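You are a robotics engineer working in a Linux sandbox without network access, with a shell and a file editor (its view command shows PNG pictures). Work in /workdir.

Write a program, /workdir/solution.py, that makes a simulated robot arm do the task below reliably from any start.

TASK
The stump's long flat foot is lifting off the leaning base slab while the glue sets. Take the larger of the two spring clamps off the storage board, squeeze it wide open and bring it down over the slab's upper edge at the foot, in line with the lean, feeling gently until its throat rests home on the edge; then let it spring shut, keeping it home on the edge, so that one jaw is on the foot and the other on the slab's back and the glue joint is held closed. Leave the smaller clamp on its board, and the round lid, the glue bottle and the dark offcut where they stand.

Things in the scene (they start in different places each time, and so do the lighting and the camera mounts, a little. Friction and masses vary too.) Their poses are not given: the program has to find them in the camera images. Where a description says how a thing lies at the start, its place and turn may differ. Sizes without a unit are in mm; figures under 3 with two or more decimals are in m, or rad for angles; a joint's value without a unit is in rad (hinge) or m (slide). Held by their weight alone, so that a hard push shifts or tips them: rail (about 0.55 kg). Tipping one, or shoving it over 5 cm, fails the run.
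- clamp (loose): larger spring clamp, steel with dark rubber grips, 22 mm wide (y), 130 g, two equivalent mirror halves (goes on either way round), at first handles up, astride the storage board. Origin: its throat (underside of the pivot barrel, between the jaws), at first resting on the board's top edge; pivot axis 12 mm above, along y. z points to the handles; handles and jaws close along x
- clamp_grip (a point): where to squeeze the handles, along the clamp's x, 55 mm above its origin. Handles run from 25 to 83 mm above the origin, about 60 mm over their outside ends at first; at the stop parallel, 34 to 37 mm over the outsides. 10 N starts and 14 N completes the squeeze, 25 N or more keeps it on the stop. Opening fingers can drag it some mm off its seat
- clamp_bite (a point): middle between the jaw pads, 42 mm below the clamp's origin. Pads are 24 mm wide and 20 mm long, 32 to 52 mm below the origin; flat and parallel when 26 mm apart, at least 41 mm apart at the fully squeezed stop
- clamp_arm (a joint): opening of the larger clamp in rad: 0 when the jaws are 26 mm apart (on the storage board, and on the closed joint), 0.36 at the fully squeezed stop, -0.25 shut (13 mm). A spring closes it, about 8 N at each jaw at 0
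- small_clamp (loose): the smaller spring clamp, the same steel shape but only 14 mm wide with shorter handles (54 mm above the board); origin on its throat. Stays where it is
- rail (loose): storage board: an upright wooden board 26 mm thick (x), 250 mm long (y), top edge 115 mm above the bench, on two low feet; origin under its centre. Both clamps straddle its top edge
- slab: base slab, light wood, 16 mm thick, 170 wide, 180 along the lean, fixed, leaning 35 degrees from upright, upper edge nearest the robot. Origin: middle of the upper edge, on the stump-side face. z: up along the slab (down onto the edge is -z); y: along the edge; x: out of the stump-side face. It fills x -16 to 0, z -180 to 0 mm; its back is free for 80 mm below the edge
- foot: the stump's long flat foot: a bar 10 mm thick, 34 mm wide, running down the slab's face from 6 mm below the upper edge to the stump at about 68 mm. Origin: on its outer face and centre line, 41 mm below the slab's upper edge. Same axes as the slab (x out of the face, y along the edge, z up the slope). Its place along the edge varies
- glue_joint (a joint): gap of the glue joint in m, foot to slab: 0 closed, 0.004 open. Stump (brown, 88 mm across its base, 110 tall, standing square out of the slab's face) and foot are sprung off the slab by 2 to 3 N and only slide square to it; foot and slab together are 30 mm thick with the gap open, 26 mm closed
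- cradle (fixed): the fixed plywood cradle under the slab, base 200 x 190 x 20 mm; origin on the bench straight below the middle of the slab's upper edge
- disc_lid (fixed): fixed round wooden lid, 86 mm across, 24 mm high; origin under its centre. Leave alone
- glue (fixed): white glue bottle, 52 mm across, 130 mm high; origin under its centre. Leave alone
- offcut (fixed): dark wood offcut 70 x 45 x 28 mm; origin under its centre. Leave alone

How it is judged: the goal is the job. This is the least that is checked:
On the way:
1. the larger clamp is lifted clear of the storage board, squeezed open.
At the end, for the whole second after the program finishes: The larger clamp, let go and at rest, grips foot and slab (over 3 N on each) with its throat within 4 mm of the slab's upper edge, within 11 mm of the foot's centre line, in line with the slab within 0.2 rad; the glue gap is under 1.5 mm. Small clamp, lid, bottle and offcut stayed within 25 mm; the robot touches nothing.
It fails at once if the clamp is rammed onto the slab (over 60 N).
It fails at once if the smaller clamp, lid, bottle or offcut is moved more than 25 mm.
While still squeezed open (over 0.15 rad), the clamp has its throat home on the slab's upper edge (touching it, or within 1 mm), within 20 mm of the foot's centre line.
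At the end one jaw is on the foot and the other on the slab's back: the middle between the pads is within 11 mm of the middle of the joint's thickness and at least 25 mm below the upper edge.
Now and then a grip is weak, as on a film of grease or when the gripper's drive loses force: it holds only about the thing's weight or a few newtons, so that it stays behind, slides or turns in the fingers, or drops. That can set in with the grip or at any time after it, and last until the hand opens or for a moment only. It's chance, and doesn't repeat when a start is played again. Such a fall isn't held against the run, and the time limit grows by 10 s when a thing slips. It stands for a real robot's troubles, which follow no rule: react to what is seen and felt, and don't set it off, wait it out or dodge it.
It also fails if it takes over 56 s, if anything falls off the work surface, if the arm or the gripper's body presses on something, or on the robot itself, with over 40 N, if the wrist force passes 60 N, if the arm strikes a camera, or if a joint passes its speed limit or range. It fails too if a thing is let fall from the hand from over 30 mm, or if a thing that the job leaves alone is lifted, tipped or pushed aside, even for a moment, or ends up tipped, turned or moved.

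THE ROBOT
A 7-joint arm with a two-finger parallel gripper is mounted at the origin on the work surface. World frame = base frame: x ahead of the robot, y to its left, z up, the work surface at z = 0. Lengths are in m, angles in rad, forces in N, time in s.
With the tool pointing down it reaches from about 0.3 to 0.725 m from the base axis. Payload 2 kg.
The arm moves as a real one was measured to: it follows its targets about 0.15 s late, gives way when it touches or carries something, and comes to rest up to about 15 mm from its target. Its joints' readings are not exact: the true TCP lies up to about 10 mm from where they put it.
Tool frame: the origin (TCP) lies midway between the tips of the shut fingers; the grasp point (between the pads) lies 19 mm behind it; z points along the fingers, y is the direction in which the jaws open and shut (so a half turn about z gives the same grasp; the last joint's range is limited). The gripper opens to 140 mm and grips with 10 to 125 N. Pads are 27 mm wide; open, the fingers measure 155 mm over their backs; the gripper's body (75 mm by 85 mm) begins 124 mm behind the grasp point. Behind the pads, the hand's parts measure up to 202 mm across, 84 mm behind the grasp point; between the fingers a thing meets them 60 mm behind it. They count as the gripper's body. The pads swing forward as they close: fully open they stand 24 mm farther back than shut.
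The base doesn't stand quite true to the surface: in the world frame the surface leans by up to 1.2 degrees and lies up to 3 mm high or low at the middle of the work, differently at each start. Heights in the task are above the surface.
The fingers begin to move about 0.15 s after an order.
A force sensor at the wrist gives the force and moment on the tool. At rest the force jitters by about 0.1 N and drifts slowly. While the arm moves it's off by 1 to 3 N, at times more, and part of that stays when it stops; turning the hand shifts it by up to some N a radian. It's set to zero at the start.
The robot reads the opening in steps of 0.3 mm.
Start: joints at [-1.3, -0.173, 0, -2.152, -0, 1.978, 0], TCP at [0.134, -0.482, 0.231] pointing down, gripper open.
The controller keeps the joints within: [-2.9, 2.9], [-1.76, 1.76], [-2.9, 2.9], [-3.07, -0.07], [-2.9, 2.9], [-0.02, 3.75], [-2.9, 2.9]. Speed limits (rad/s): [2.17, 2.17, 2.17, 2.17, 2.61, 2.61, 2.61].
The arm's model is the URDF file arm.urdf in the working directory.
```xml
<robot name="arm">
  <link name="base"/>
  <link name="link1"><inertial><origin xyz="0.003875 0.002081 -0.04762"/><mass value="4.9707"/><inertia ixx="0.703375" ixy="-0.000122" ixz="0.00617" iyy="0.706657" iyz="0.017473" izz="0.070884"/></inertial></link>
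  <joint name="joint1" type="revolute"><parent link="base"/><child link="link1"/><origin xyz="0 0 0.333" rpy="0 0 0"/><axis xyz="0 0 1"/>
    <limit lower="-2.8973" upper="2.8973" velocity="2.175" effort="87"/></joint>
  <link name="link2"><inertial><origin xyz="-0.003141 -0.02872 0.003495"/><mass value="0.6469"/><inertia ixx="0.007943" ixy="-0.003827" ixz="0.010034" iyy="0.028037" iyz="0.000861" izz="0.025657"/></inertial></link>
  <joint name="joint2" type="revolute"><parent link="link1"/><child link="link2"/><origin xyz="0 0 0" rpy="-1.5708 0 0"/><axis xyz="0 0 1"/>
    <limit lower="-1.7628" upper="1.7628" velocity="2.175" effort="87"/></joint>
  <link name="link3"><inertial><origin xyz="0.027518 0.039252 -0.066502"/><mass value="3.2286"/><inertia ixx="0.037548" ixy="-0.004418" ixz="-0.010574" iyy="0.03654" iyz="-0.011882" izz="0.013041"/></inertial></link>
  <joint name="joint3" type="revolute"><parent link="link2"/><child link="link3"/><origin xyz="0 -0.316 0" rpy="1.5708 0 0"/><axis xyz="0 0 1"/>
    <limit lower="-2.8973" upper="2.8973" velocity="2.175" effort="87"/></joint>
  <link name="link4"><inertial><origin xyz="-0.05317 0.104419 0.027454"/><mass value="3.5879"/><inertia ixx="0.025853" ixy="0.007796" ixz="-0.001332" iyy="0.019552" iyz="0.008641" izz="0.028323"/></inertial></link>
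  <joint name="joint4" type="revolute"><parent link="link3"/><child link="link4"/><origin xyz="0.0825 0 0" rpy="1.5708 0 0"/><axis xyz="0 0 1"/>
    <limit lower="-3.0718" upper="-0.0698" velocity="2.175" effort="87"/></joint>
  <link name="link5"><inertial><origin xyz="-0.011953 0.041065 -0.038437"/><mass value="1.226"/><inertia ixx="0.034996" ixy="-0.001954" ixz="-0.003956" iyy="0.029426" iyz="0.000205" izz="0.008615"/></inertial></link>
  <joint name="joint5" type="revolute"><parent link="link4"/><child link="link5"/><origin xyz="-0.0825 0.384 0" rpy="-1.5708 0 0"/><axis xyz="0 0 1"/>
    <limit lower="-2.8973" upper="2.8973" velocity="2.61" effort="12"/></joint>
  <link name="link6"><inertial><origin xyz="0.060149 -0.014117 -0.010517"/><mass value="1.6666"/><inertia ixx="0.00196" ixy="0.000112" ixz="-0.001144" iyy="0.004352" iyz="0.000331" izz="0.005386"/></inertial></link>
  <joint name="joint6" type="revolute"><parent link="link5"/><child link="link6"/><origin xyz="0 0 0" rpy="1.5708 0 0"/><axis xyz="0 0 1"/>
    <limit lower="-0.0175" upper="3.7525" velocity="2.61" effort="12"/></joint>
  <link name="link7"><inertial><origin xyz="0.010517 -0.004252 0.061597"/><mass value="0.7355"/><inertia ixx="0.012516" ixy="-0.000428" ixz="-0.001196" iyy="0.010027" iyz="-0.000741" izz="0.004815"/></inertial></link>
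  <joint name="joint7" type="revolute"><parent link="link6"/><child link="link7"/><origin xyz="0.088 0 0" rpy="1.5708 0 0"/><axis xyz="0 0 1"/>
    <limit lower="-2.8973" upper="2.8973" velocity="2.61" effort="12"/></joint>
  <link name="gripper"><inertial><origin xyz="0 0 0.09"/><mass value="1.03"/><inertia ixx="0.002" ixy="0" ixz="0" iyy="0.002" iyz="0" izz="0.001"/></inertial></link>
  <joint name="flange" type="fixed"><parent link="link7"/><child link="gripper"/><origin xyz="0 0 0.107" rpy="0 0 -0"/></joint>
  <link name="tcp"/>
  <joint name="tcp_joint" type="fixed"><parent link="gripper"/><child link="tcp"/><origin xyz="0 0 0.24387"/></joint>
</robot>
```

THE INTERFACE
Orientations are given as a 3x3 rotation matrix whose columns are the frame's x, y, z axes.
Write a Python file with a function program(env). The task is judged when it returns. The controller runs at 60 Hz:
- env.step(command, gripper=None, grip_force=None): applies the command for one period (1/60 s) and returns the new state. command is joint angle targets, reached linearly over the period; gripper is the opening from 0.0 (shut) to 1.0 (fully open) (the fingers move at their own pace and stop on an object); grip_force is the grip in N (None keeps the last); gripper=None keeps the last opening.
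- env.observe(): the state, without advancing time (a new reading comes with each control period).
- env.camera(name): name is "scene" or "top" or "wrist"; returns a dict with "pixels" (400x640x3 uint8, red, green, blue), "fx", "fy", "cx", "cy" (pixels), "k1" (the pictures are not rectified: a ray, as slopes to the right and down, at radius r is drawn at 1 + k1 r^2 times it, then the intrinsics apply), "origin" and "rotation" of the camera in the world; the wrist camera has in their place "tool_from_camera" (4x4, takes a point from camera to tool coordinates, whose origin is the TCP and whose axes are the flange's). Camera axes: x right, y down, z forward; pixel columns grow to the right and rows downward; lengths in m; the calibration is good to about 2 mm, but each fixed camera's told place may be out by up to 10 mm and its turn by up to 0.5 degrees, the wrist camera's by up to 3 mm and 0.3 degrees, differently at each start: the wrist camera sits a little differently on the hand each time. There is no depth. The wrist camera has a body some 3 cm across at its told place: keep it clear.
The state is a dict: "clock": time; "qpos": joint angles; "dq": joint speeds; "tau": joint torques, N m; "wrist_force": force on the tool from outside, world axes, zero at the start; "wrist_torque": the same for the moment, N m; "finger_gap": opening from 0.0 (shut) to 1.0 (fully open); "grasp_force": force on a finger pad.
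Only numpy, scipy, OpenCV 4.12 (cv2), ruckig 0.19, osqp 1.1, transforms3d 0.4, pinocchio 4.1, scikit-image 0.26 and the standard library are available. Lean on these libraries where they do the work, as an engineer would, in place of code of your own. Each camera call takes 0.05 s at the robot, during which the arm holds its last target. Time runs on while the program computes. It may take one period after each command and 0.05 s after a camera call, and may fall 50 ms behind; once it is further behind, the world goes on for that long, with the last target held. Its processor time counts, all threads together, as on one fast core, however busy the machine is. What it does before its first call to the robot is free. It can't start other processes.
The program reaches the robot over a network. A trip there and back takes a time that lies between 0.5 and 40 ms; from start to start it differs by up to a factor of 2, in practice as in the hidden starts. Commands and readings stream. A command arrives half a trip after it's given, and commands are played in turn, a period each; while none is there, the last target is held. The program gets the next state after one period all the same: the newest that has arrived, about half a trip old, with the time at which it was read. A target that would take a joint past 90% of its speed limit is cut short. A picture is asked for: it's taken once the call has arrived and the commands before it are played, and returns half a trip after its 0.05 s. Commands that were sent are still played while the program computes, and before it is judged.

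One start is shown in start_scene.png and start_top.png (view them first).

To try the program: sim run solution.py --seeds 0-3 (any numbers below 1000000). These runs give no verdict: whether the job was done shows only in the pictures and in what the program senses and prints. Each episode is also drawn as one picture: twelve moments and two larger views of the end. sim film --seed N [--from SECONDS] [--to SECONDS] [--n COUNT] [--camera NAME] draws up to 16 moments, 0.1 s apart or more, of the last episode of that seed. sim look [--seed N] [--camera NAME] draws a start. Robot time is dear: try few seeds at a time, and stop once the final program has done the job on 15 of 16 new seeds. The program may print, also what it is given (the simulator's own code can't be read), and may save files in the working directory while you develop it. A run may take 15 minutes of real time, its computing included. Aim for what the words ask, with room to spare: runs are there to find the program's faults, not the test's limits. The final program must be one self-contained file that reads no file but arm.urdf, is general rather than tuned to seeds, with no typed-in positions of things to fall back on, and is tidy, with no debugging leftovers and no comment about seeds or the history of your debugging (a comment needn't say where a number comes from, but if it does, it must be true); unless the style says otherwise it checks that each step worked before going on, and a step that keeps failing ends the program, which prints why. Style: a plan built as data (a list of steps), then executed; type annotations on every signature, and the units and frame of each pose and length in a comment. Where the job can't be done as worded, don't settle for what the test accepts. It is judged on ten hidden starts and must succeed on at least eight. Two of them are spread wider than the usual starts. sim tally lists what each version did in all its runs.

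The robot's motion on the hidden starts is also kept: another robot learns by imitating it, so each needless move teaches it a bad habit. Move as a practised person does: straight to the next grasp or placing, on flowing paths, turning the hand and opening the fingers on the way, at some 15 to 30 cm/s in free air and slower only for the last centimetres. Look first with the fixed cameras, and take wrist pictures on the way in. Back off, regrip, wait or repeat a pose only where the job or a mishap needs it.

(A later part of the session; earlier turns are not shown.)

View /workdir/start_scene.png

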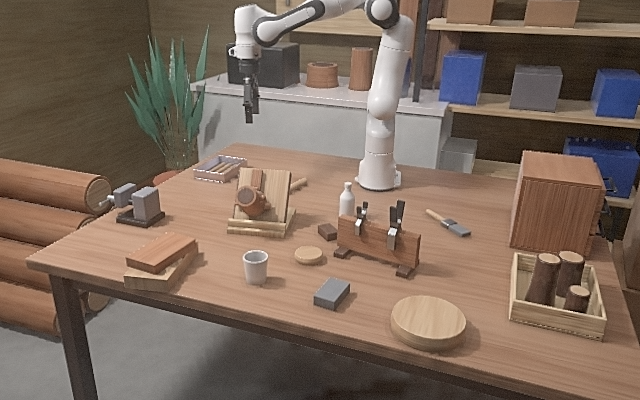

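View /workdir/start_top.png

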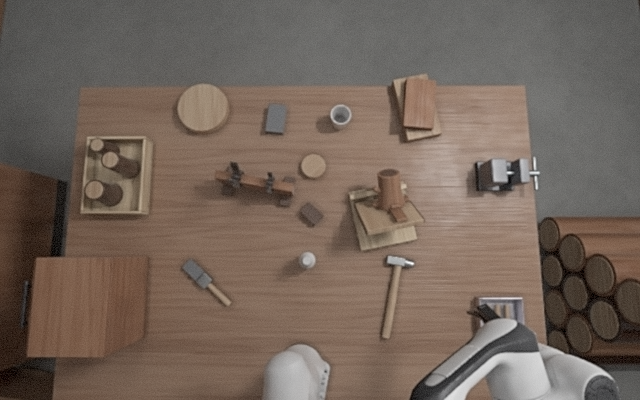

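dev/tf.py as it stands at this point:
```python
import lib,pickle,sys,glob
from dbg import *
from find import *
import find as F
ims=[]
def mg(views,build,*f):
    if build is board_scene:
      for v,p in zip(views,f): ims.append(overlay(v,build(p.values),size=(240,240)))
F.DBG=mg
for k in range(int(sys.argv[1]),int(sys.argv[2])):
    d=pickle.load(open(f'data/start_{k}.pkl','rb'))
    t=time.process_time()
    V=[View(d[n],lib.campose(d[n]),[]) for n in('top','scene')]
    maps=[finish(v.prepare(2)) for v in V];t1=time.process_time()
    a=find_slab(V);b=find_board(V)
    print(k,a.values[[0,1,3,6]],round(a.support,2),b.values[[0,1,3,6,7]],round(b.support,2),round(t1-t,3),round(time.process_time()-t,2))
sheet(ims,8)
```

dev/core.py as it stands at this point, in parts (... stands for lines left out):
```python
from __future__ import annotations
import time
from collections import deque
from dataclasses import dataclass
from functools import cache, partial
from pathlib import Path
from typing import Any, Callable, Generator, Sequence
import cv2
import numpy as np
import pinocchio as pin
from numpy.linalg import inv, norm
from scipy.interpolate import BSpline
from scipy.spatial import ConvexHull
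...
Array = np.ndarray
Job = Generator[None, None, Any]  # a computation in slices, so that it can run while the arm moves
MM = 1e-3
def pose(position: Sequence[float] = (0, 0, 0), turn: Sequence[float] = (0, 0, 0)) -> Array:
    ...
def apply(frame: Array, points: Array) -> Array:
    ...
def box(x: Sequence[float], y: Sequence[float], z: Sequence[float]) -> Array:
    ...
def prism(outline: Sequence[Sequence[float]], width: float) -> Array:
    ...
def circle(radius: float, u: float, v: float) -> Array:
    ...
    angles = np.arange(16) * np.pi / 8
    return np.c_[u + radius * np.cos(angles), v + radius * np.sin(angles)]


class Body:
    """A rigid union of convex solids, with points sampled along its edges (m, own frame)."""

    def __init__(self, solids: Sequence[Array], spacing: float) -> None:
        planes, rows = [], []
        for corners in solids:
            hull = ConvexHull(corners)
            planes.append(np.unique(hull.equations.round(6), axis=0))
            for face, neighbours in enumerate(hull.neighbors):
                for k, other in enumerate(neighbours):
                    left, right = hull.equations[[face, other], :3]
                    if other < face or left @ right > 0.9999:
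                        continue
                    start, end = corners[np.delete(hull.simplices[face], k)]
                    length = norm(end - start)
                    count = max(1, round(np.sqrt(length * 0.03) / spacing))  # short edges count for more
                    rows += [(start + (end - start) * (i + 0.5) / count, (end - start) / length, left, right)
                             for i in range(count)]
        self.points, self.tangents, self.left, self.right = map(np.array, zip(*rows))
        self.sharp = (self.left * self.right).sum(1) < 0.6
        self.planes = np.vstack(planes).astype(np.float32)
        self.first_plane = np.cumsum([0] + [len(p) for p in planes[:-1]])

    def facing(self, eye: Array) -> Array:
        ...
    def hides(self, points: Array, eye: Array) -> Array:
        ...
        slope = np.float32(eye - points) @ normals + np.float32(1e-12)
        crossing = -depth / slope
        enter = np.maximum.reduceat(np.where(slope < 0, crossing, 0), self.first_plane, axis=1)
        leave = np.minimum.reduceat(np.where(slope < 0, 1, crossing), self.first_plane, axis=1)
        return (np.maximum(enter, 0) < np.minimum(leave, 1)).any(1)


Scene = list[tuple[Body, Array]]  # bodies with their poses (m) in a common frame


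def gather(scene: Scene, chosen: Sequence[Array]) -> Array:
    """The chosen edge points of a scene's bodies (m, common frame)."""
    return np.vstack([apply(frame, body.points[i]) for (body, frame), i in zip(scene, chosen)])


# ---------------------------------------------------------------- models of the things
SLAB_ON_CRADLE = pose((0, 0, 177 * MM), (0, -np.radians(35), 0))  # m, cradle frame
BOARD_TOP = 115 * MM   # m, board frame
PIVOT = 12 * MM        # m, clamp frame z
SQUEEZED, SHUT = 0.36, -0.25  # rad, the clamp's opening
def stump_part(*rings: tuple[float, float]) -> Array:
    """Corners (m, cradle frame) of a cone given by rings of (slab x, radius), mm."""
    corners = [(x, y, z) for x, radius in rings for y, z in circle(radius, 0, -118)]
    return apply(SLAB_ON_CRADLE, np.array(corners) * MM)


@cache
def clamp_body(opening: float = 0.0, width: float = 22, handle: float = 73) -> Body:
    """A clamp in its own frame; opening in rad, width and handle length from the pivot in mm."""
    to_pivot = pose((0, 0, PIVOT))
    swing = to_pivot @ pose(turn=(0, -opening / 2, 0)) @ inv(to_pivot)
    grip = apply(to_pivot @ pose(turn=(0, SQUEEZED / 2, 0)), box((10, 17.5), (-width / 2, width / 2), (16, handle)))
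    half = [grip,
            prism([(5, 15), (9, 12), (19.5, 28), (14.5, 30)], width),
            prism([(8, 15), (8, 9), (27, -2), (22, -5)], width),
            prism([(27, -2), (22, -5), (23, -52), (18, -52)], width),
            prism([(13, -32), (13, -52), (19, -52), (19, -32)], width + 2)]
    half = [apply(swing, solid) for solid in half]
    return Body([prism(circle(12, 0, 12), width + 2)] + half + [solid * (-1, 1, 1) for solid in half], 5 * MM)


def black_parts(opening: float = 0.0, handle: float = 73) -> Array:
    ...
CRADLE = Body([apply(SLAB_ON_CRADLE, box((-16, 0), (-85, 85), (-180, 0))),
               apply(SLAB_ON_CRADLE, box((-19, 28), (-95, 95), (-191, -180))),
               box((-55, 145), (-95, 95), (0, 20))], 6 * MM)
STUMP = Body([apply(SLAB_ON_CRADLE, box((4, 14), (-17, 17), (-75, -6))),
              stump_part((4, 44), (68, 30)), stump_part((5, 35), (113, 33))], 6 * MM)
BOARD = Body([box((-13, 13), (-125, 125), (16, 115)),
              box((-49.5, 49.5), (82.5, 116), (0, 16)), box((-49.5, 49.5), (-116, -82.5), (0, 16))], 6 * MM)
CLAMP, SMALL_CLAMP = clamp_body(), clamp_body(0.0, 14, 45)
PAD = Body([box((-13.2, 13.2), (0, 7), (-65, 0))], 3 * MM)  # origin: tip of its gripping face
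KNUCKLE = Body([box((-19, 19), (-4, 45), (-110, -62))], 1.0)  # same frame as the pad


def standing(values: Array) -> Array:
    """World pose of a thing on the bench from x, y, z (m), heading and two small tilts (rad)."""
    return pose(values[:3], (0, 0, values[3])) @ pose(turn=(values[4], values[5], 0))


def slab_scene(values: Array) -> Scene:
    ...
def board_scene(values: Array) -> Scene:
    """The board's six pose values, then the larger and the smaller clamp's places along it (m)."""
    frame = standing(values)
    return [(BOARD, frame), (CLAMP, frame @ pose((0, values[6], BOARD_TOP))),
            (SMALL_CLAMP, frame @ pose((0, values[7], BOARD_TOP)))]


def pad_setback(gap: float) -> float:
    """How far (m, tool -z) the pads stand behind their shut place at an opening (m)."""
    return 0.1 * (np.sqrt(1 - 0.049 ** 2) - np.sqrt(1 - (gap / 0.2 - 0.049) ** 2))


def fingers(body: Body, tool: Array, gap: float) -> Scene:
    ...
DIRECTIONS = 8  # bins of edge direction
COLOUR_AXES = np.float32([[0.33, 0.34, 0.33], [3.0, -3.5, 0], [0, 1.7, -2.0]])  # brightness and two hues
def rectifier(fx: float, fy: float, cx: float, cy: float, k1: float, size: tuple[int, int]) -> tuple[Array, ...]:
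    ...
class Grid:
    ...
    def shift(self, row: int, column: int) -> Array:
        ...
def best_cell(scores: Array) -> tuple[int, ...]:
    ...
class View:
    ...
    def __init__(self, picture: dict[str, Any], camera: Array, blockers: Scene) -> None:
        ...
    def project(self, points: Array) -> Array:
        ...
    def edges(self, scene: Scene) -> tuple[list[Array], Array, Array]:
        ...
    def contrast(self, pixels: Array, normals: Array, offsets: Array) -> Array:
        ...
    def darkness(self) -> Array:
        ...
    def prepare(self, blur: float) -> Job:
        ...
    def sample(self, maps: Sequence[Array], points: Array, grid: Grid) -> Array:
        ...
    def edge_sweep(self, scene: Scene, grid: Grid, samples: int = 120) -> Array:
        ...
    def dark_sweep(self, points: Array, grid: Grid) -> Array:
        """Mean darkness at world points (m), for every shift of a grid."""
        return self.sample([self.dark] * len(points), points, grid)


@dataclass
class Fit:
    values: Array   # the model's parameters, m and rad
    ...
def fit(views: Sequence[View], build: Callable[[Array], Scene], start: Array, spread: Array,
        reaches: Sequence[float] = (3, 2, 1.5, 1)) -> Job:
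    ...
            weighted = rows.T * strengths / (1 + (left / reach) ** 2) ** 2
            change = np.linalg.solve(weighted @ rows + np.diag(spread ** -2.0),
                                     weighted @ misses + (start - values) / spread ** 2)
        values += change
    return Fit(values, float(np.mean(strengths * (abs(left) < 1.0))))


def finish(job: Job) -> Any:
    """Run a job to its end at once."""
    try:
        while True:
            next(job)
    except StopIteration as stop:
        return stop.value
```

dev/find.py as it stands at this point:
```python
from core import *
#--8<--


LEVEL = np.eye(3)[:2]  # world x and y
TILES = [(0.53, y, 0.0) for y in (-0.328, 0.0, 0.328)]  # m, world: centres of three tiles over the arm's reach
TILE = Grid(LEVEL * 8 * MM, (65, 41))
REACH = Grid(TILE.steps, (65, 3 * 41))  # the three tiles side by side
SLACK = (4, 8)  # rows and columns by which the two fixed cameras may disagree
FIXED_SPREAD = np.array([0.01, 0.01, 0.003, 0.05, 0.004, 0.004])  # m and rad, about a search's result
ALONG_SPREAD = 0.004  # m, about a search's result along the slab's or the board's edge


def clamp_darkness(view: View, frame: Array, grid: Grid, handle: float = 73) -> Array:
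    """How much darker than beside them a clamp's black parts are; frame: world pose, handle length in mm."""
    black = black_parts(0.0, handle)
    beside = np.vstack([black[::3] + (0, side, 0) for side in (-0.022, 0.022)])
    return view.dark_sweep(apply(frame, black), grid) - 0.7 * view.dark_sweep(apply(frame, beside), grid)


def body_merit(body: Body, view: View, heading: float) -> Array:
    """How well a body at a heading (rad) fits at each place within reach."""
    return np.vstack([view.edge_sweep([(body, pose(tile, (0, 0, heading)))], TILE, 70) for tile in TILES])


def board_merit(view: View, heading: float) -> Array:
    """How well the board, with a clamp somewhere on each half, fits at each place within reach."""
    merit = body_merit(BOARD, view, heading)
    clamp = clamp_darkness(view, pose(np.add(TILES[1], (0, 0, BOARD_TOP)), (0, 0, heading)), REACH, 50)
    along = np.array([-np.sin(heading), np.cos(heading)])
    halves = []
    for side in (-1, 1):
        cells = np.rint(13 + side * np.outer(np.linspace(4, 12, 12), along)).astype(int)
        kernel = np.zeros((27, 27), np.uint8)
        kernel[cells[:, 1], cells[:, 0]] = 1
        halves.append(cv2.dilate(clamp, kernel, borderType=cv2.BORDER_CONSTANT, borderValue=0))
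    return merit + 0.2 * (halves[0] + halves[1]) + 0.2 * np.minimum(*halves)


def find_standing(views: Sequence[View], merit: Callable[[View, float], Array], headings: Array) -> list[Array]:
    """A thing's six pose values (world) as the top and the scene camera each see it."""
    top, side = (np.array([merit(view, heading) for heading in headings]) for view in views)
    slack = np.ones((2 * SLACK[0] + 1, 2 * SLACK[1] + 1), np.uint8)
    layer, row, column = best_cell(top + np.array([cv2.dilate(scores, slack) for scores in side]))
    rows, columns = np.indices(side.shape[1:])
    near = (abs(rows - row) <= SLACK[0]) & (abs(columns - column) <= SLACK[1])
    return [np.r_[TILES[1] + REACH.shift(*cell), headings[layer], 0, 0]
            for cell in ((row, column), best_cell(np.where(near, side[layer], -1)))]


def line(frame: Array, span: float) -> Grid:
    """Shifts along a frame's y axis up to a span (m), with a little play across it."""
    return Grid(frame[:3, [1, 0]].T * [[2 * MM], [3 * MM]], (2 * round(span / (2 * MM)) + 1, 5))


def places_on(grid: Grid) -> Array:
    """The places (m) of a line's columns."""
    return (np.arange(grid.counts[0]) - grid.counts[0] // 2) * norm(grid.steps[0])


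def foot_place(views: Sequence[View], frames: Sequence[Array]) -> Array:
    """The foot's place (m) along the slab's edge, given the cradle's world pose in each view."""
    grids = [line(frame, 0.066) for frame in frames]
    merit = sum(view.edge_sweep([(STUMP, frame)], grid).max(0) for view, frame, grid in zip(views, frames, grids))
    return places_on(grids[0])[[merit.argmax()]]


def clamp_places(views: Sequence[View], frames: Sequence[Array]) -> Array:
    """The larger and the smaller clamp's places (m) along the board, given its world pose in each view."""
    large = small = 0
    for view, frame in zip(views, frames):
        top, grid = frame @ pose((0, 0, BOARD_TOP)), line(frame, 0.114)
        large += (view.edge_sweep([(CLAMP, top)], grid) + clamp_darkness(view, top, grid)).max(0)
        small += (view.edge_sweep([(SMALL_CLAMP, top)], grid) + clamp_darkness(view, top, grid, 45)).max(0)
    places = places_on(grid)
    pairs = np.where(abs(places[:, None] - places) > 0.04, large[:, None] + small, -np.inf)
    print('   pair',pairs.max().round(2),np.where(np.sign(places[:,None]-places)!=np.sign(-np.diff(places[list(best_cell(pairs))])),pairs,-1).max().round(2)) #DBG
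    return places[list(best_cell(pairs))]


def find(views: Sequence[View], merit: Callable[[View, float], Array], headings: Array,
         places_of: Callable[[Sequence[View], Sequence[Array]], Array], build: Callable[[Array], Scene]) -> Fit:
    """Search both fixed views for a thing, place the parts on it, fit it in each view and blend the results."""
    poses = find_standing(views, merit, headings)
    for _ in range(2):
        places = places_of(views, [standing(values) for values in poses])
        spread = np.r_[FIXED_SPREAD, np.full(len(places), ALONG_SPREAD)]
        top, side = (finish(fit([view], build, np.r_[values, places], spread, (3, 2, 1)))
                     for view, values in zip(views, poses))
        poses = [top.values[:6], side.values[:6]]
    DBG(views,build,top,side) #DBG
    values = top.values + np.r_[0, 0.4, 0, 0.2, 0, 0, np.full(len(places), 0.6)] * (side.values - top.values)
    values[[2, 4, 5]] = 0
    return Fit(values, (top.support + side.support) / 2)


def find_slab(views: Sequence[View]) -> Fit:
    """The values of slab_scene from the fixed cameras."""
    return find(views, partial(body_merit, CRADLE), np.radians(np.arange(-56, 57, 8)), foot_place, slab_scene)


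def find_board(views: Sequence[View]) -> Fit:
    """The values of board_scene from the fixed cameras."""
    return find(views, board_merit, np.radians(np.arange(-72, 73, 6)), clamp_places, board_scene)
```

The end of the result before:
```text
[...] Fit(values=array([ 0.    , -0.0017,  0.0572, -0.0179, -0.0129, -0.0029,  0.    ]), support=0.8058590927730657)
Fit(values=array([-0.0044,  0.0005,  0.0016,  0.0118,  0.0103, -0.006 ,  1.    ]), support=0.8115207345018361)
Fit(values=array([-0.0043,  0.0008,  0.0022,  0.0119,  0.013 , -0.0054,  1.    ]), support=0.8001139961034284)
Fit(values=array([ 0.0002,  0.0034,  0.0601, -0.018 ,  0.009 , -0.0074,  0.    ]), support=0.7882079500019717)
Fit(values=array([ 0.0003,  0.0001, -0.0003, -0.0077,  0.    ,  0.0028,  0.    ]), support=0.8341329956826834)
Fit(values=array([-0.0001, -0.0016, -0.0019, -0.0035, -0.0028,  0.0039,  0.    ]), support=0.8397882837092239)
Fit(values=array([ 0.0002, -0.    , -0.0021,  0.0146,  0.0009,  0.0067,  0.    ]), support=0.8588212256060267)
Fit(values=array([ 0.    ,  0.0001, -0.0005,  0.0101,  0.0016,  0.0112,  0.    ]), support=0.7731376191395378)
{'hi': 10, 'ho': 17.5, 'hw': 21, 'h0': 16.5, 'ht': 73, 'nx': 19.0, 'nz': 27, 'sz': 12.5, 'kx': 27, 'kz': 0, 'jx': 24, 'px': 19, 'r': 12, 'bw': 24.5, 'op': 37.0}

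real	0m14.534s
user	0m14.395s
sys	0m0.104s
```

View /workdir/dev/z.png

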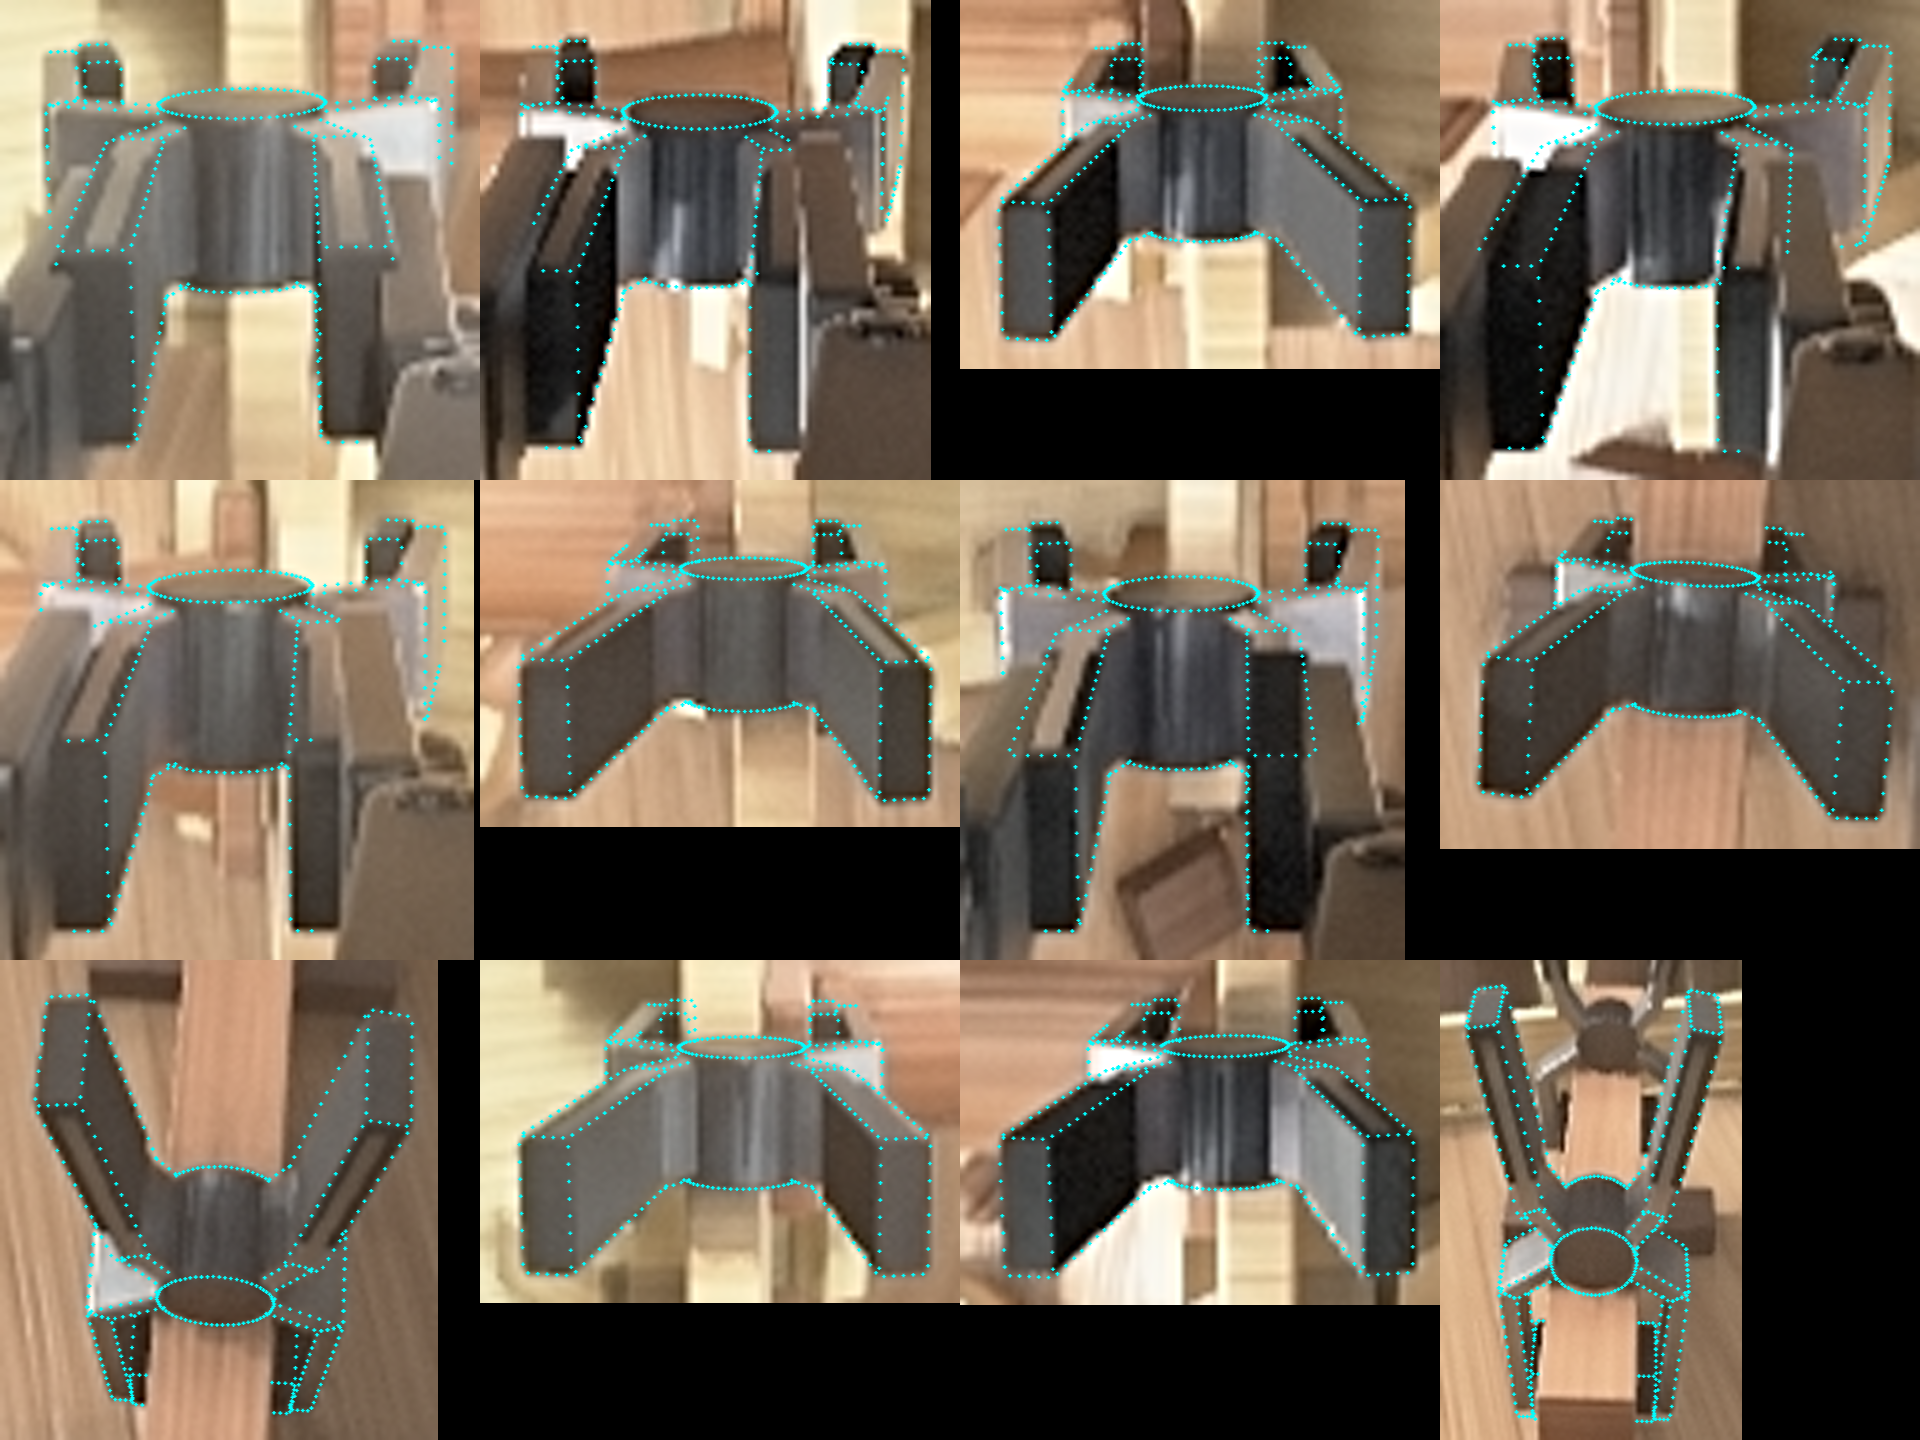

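```bash
cd /workdir/dev; export OMP_NUM_THREADS=1 OPENBLAS_NUM_THREADS=1
python3 - <<'E'
s=open('core.py').read()
# ---- bodies
s=s.replace('''    def __init__(self, solids: Sequence[Array], spacing: float) -> None:
        planes, rows = [], []
''','''    def __init__(self, solids: Sequence[Array], spacing: float, black: Array = np.empty((0, 3))) -> None:
        """solids: the corners of each; spacing: of the edge points; black: points inside its black parts."""
        self.black = black
        planes, rows = [], []
''')
s=s.replace('''

Scene = list''','''
    def clearance(self, points: Array) -> float:
        """A lower bound on the distance (m) from any of the points (m, own frame) to this body."""
        depth = points @ self.planes[:, :3].T + self.planes[:, 3]
        return float(np.maximum.reduceat(depth, self.first_plane, axis=1).min())


Scene = list''')
a=s.index('@cache\ndef clamp_body');b=s.index('def standing(')
s=s[:a]+'''@cache
def clamp_body(opening: float, width: float = 22, handle: float = 73) -> Body:
    """A clamp in its own frame; opening in rad, width and the handles' length from the pivot in mm."""
    swing = pose((0, 0, PIVOT), (0, -opening / 2, 0)) @ pose((0, 0, -PIVOT))
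    grip = pose((0, 0, PIVOT), (0, (SQUEEZED - opening) / 2, 0))
    steel_and_pad = [prism([(5, 15), (9, 12), (19.3, 27), (14.3, 29)], width),
                     prism([(8, 12.5), (8, 6.5), (27.4, 0), (22.4, -3)], width),
                     prism([(27.4, 0), (22.4, -3), (24.3, -52), (19.3, -52)], width),
                     prism([(13.2, -32), (13.2, -52), (19.4, -52), (19.4, -32)], width + 2)]
    half = [apply(swing, solid) for solid in steel_and_pad]
    half.append(apply(grip, prism([(10.1, 16.5), (17.8, 16.5), (17.8, handle), (10.1, handle)], width - 0.5)))
    black = apply(grip, np.array([(14, 0, z) for z in np.linspace(22, handle - 4, 5)] + [(5, 0, 6)]) * MM)
    mirror = np.array([-1, 1, 1])
    return Body([prism(circle(12.2, 0, 12), width + 2.5)] + half + [solid * mirror for solid in half], 6 * MM,
                np.vstack([black, black * mirror]))


def on_slab(x: Sequence[float], y: Sequence[float], z: Sequence[float]) -> Array:
    """Corners (m, cradle frame) of a box given by its ranges in the slab's frame (mm)."""
    return apply(SLAB_ON_CRADLE, box(x, y, z))


CRADLE = Body([on_slab((-16, 0), (-85, 85), (-180, 0)), box((-55, 145), (-95, 95), (0, 20)),
               on_slab((-20, 30), (-95, 95), (-190, -180)), on_slab((18, 30), (-95, 95), (-181, -172)),
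               *(on_slab((-36, -16), y, (-180, -81)) for y in ((-72.5, -51), (51, 72.5))),
               *(box((12.5, 33), y, (20, 85)) for y in ((-72.5, -51), (51, 72.5)))], 5 * MM)
STUMP = Body([on_slab((4, 14), (-17, 17), (-85, -6)), on_slab((4, 18), (-58.5, 58.5), (-128, -108)),
              stump_part((4, 44), (73, 30)), stump_part((5, 36.5), (113, 33))], 5 * MM)
BOARD = Body([box((-13, 13), (-125, 125), (16, 115)),
              *(box((-49.5, 49.5), y, (0, 16)) for y in ((-116, -82.5), (82.5, 116)))], 3.5 * MM)
CLAMP, SMALL_CLAMP = clamp_body(0.0), clamp_body(0.0, 14, 45)
BOTTLE = Body([np.array([(x, y, z) for radius, z in rings for x, y in circle(radius, 0, 0)]) * MM
               for rings in (((26, 0), (26, 85), (12, 104)), ((12, 100), (12, 130)))], 5 * MM)
PAD = Body([box((-13.2, 13.2), (0, 7), (-65, 0))], 2.5 * MM)  # origin: the tip of its gripping face; tool axes
KNUCKLE = Body([box((-19, 19), (-4, 45), (-110, -62))], 1.0)  # in the pad's frame


'''+s[b:]
s=s.replace('''def pad_setback''','''def clamp_scene(opening: float, values: Array) -> Scene:
    """The larger clamp at an opening (rad), from its position (m) and rotation vector (rad) in the world."""
    return [(clamp_body(opening), pose(values[:3], values[3:]))]


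def clamp_values(frame: Array) -> Array:
    """The values of clamp_scene for a world pose (m)."""
    return np.r_[frame[:3, 3], pin.log3(frame[:3, :3])]


def pad_setback''')
s=s.replace('''        return self.sample([self.dark] * len(points), points, grid)
''','''        return self.sample([self.dark] * len(points), points, grid)

    def blackness(self, scene: Scene, grid: Grid) -> Array:
        """Mean darkness at a scene's black parts, for every shift of a grid."""
        return self.dark_sweep(np.vstack([apply(frame, body.black) for body, frame in scene]), grid)
''')
# ---- single-view fit
a=s.index('def fit(');b=s.index('def finish')
s=s[:a]+'''def fit(view: View, build: Callable[[Array], Scene], start: Array, spread: Array, reaches: Sequence[float]) -> Job:
    """Robust Gauss-Newton fit of a model's edges to a picture's; one round per reach (pixels). Gives a Fit."""
    values, offsets, support = np.array(start, float), np.arange(-7, 7.01, 0.7), 0.0
    for reach in reaches:
        chosen, pixels, normals = view.edges(build(values))
        if len(pixels) < 30:
            return Fit(values, 0.0)
        yield
        moved = view.project(np.array([gather(build(values + 1e-4 * unit), chosen) for unit in np.eye(len(values))]))
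        jacobian = ((moved - pixels) * normals).sum(2).T / 1e-4
        contrast = view.contrast(pixels, normals, offsets)
        before, here, after = contrast[:, :-2], contrast[:, 1:-1], contrast[:, 2:]
        merit = np.sqrt(here) * (here >= before) * (here > after) * np.exp(-(offsets[1:-1] / reach) ** 2 / 8)
        best = np.arange(len(pixels)), merit.argmax(1)
        bend = np.minimum(before[best] - 2 * here[best] + after[best], -1e-6)
        misses = offsets[1 + best[1]] + 0.35 * np.clip((before[best] - after[best]) / bend, -1, 1)
        strengths = np.clip((here[best] - 0.02) / 0.06, 0, 1)
        change = np.zeros(len(values))
        for _ in range(4):
            weighted = jacobian.T * strengths / (1 + ((misses - jacobian @ change) / reach) ** 2) ** 2
            change = np.linalg.solve(weighted @ jacobian + np.diag(spread ** -2.0),
                                     weighted @ misses + (start - values) / spread ** 2)
        values += change
        support = float(np.mean(strengths * np.exp(-((misses - jacobian @ change) / 1.2) ** 2)))
        yield
    return Fit(values, support)


def seek(view: View, build: Callable[[Array], Scene], starts: Sequence[Array], grid: Grid, spread: Array,
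         keep: int = 3) -> Job:
    """Sweep each start (its first three values: a world position, m) over a grid and fit the best. Gives a Fit."""
    if not view.edge_maps:
        yield from view.prepare(2.5)
    swept, fits = [], []
    for start in starts:
        scene = build(start)
        scores = view.edge_sweep(scene, grid) + 0.3 * view.blackness(scene, grid)
        swept.append((scores.max(), np.r_[start[:3] + grid.shift(*best_cell(scores)), start[3:]]))
        yield
    for _, start in sorted(swept, key=lambda entry: -entry[0])[:keep]:
        fits.append((yield from fit(view, build, start, spread, (4, 2.5, 1.5))))
    return (yield from fit(view, build, max(fits, key=lambda found: found.support).values, spread, (1.5, 1)))


'''+s[b:]
open('core.py','w').write(s)

s=open('find.py').read()
s=s.replace('fit([view], build','fit(view, build')
a=s.index('def clamp_darkness');b=s.index('def body_merit')
s=s[:a]+'''def clamp_darkness(view: View, body: Body, frame: Array, grid: Grid) -> Array:
    """How much darker than beside them the black parts of a clamp at a world pose (m) are, for every shift."""
    beside = np.vstack([body.black[::3] + (0, side, 0) for side in (-0.022, 0.022)])
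    return view.blackness([(body, frame)], grid) - 0.7 * view.dark_sweep(apply(frame, beside), grid)


'''+s[b:]
s=s.replace("clamp_darkness(view, pose(np.add(TILES[1], (0, 0, BOARD_TOP)), (0, 0, heading)), REACH, 50)","clamp_darkness(view, SMALL_CLAMP, pose(np.add(TILES[1], (0, 0, BOARD_TOP)), (0, 0, heading)), REACH)")
s=s.replace("clamp_darkness(view, top, grid))","clamp_darkness(view, CLAMP, top, grid))").replace("clamp_darkness(view, top, grid, 45))","clamp_darkness(view, SMALL_CLAMP, top, grid))")
s+='''

def find_bottle(views: Sequence[View]) -> Array:
    """The glue bottle's world pose (m) from the fixed cameras."""
    return standing(find_standing(views, partial(body_merit, BOTTLE), np.zeros(1))[0])
'''
open('find.py','w').write(s)
s=open('tf.py').read()
s=s.replace("    print(k,","    ims.append(overlay(V[0],[(BOTTLE,find_bottle(V))],size=(240,240)));ims.append(overlay(V[1],slab_scene(a.values),size=(240,240)))\n    print(k,")
open('tf.py','w').write(s)
E
python3 tf.py 0 16 | paste - - -
```

View /workdir/dev/z.png

```text
   pair 3.76 3.16	   pair 3.7 3.26	0 [ 0.4558  0.1765 -0.1503  0.0141] 0.72 [ 0.646  -0.287  -0.0831  0.0649 -0.0685] 0.71 0.014 0.47
   pair 4.06 3.41	   pair 3.97 3.26	1 [ 0.5804 -0.2797  0.4264  0.009 ] 0.7 [ 0.5644  0.3111 -0.2407 -0.0704  0.053 ] 0.71 0.01 0.46
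   pair 4.53 3.85	   pair 4.57 3.84	2 [ 0.4382  0.219  -0.1038  0.0028] 0.7 [ 0.6381 -0.1099 -0.2402 -0.0661  0.0567] 0.8 0.011 0.46
   pair 3.95 3.22	   pair 3.88 3.22	3 [ 0.473  -0.1946  0.204  -0.0051] 0.73 [ 0.4104  0.2291 -0.2418  0.0659 -0.0579] 0.71 0.008 0.46
   pair 3.15 2.77	   pair 3.12 2.84	4 [ 0.562   0.2806 -0.1031  0.0206] 0.67 [ 0.5899 -0.332  -0.0134 -0.0717  0.0738] 0.73 0.01 0.47
   pair 4.24 3.87	   pair 4.3 3.68	5 [ 0.4698 -0.1192  0.0143  0.0057] 0.72 [ 0.6299  0.1887 -0.0544  0.0709 -0.0598] 0.73 0.009 0.47
   pair 4.14 3.66	   pair 4.14 3.72	6 [ 0.4425  0.1292  0.0801 -0.0239] 0.71 [ 0.6145 -0.131   0.4013 -0.0545  0.0688] 0.73 0.011 0.46
   pair 4.52 3.88	   pair 4.69 4.04	7 [ 0.4722 -0.265  -0.0073 -0.0109] 0.72 [ 0.5545  0.1281 -0.0388  0.0584 -0.0606] 0.72 0.009 0.46
   pair 3.03 2.76	   pair 3.29 2.88	8 [ 0.4154  0.2604  0.3122 -0.011 ] 0.69 [ 0.5465 -0.2235 -0.0571  0.0704 -0.0598] 0.7 0.011 0.46
   pair 4.22 3.43	   pair 4.17 3.43	9 [ 0.6274 -0.2374  0.3191 -0.0041] 0.69 [ 0.4802  0.2587  0.5902 -0.0676  0.0745] 0.7 0.008 0.46
   pair 3.64 2.99	   pair 3.72 3.13	10 [ 0.5443  0.2478 -0.0647  0.0154] 0.68 [ 0.4639 -0.1683  0.6959 -0.0721  0.0694] 0.74 0.012 0.47
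   pair 3.94 3.44	   pair 4.24 3.59	11 [ 0.3751  0.2825 -0.1405 -0.0052] 0.67 [ 0.4688 -0.135  -0.5261 -0.0542  0.05  ] 0.74 0.008 0.46
   pair 3.89 3.42	   pair 3.92 3.37	12 [ 0.4479 -0.2989 -0.0409 -0.0259] 0.71 [ 0.4551  0.1754  0.0027  0.0569 -0.069 ] 0.75 0.012 0.46
   pair 4.0 3.33	   pair 3.91 3.14	13 [ 0.4246 -0.1534  0.0021 -0.0107] 0.7 [ 0.5074  0.2443 -0.1758  0.0686 -0.0561] 0.7 0.008 0.46
   pair 3.69 3.23	   pair 3.67 3.28	14 [ 0.459  -0.3064  0.3808  0.0115] 0.72 [ 0.5305  0.0938 -0.239   0.0573 -0.0502] 0.71 0.011 0.46
   pair 3.92 3.43	   pair 3.99 3.49	15 [ 0.5176  0.3184 -0.1069  0.0133] 0.64 [ 0.5514 -0.273   0.1309 -0.0632  0.0432] 0.72 0.011 0.46
```

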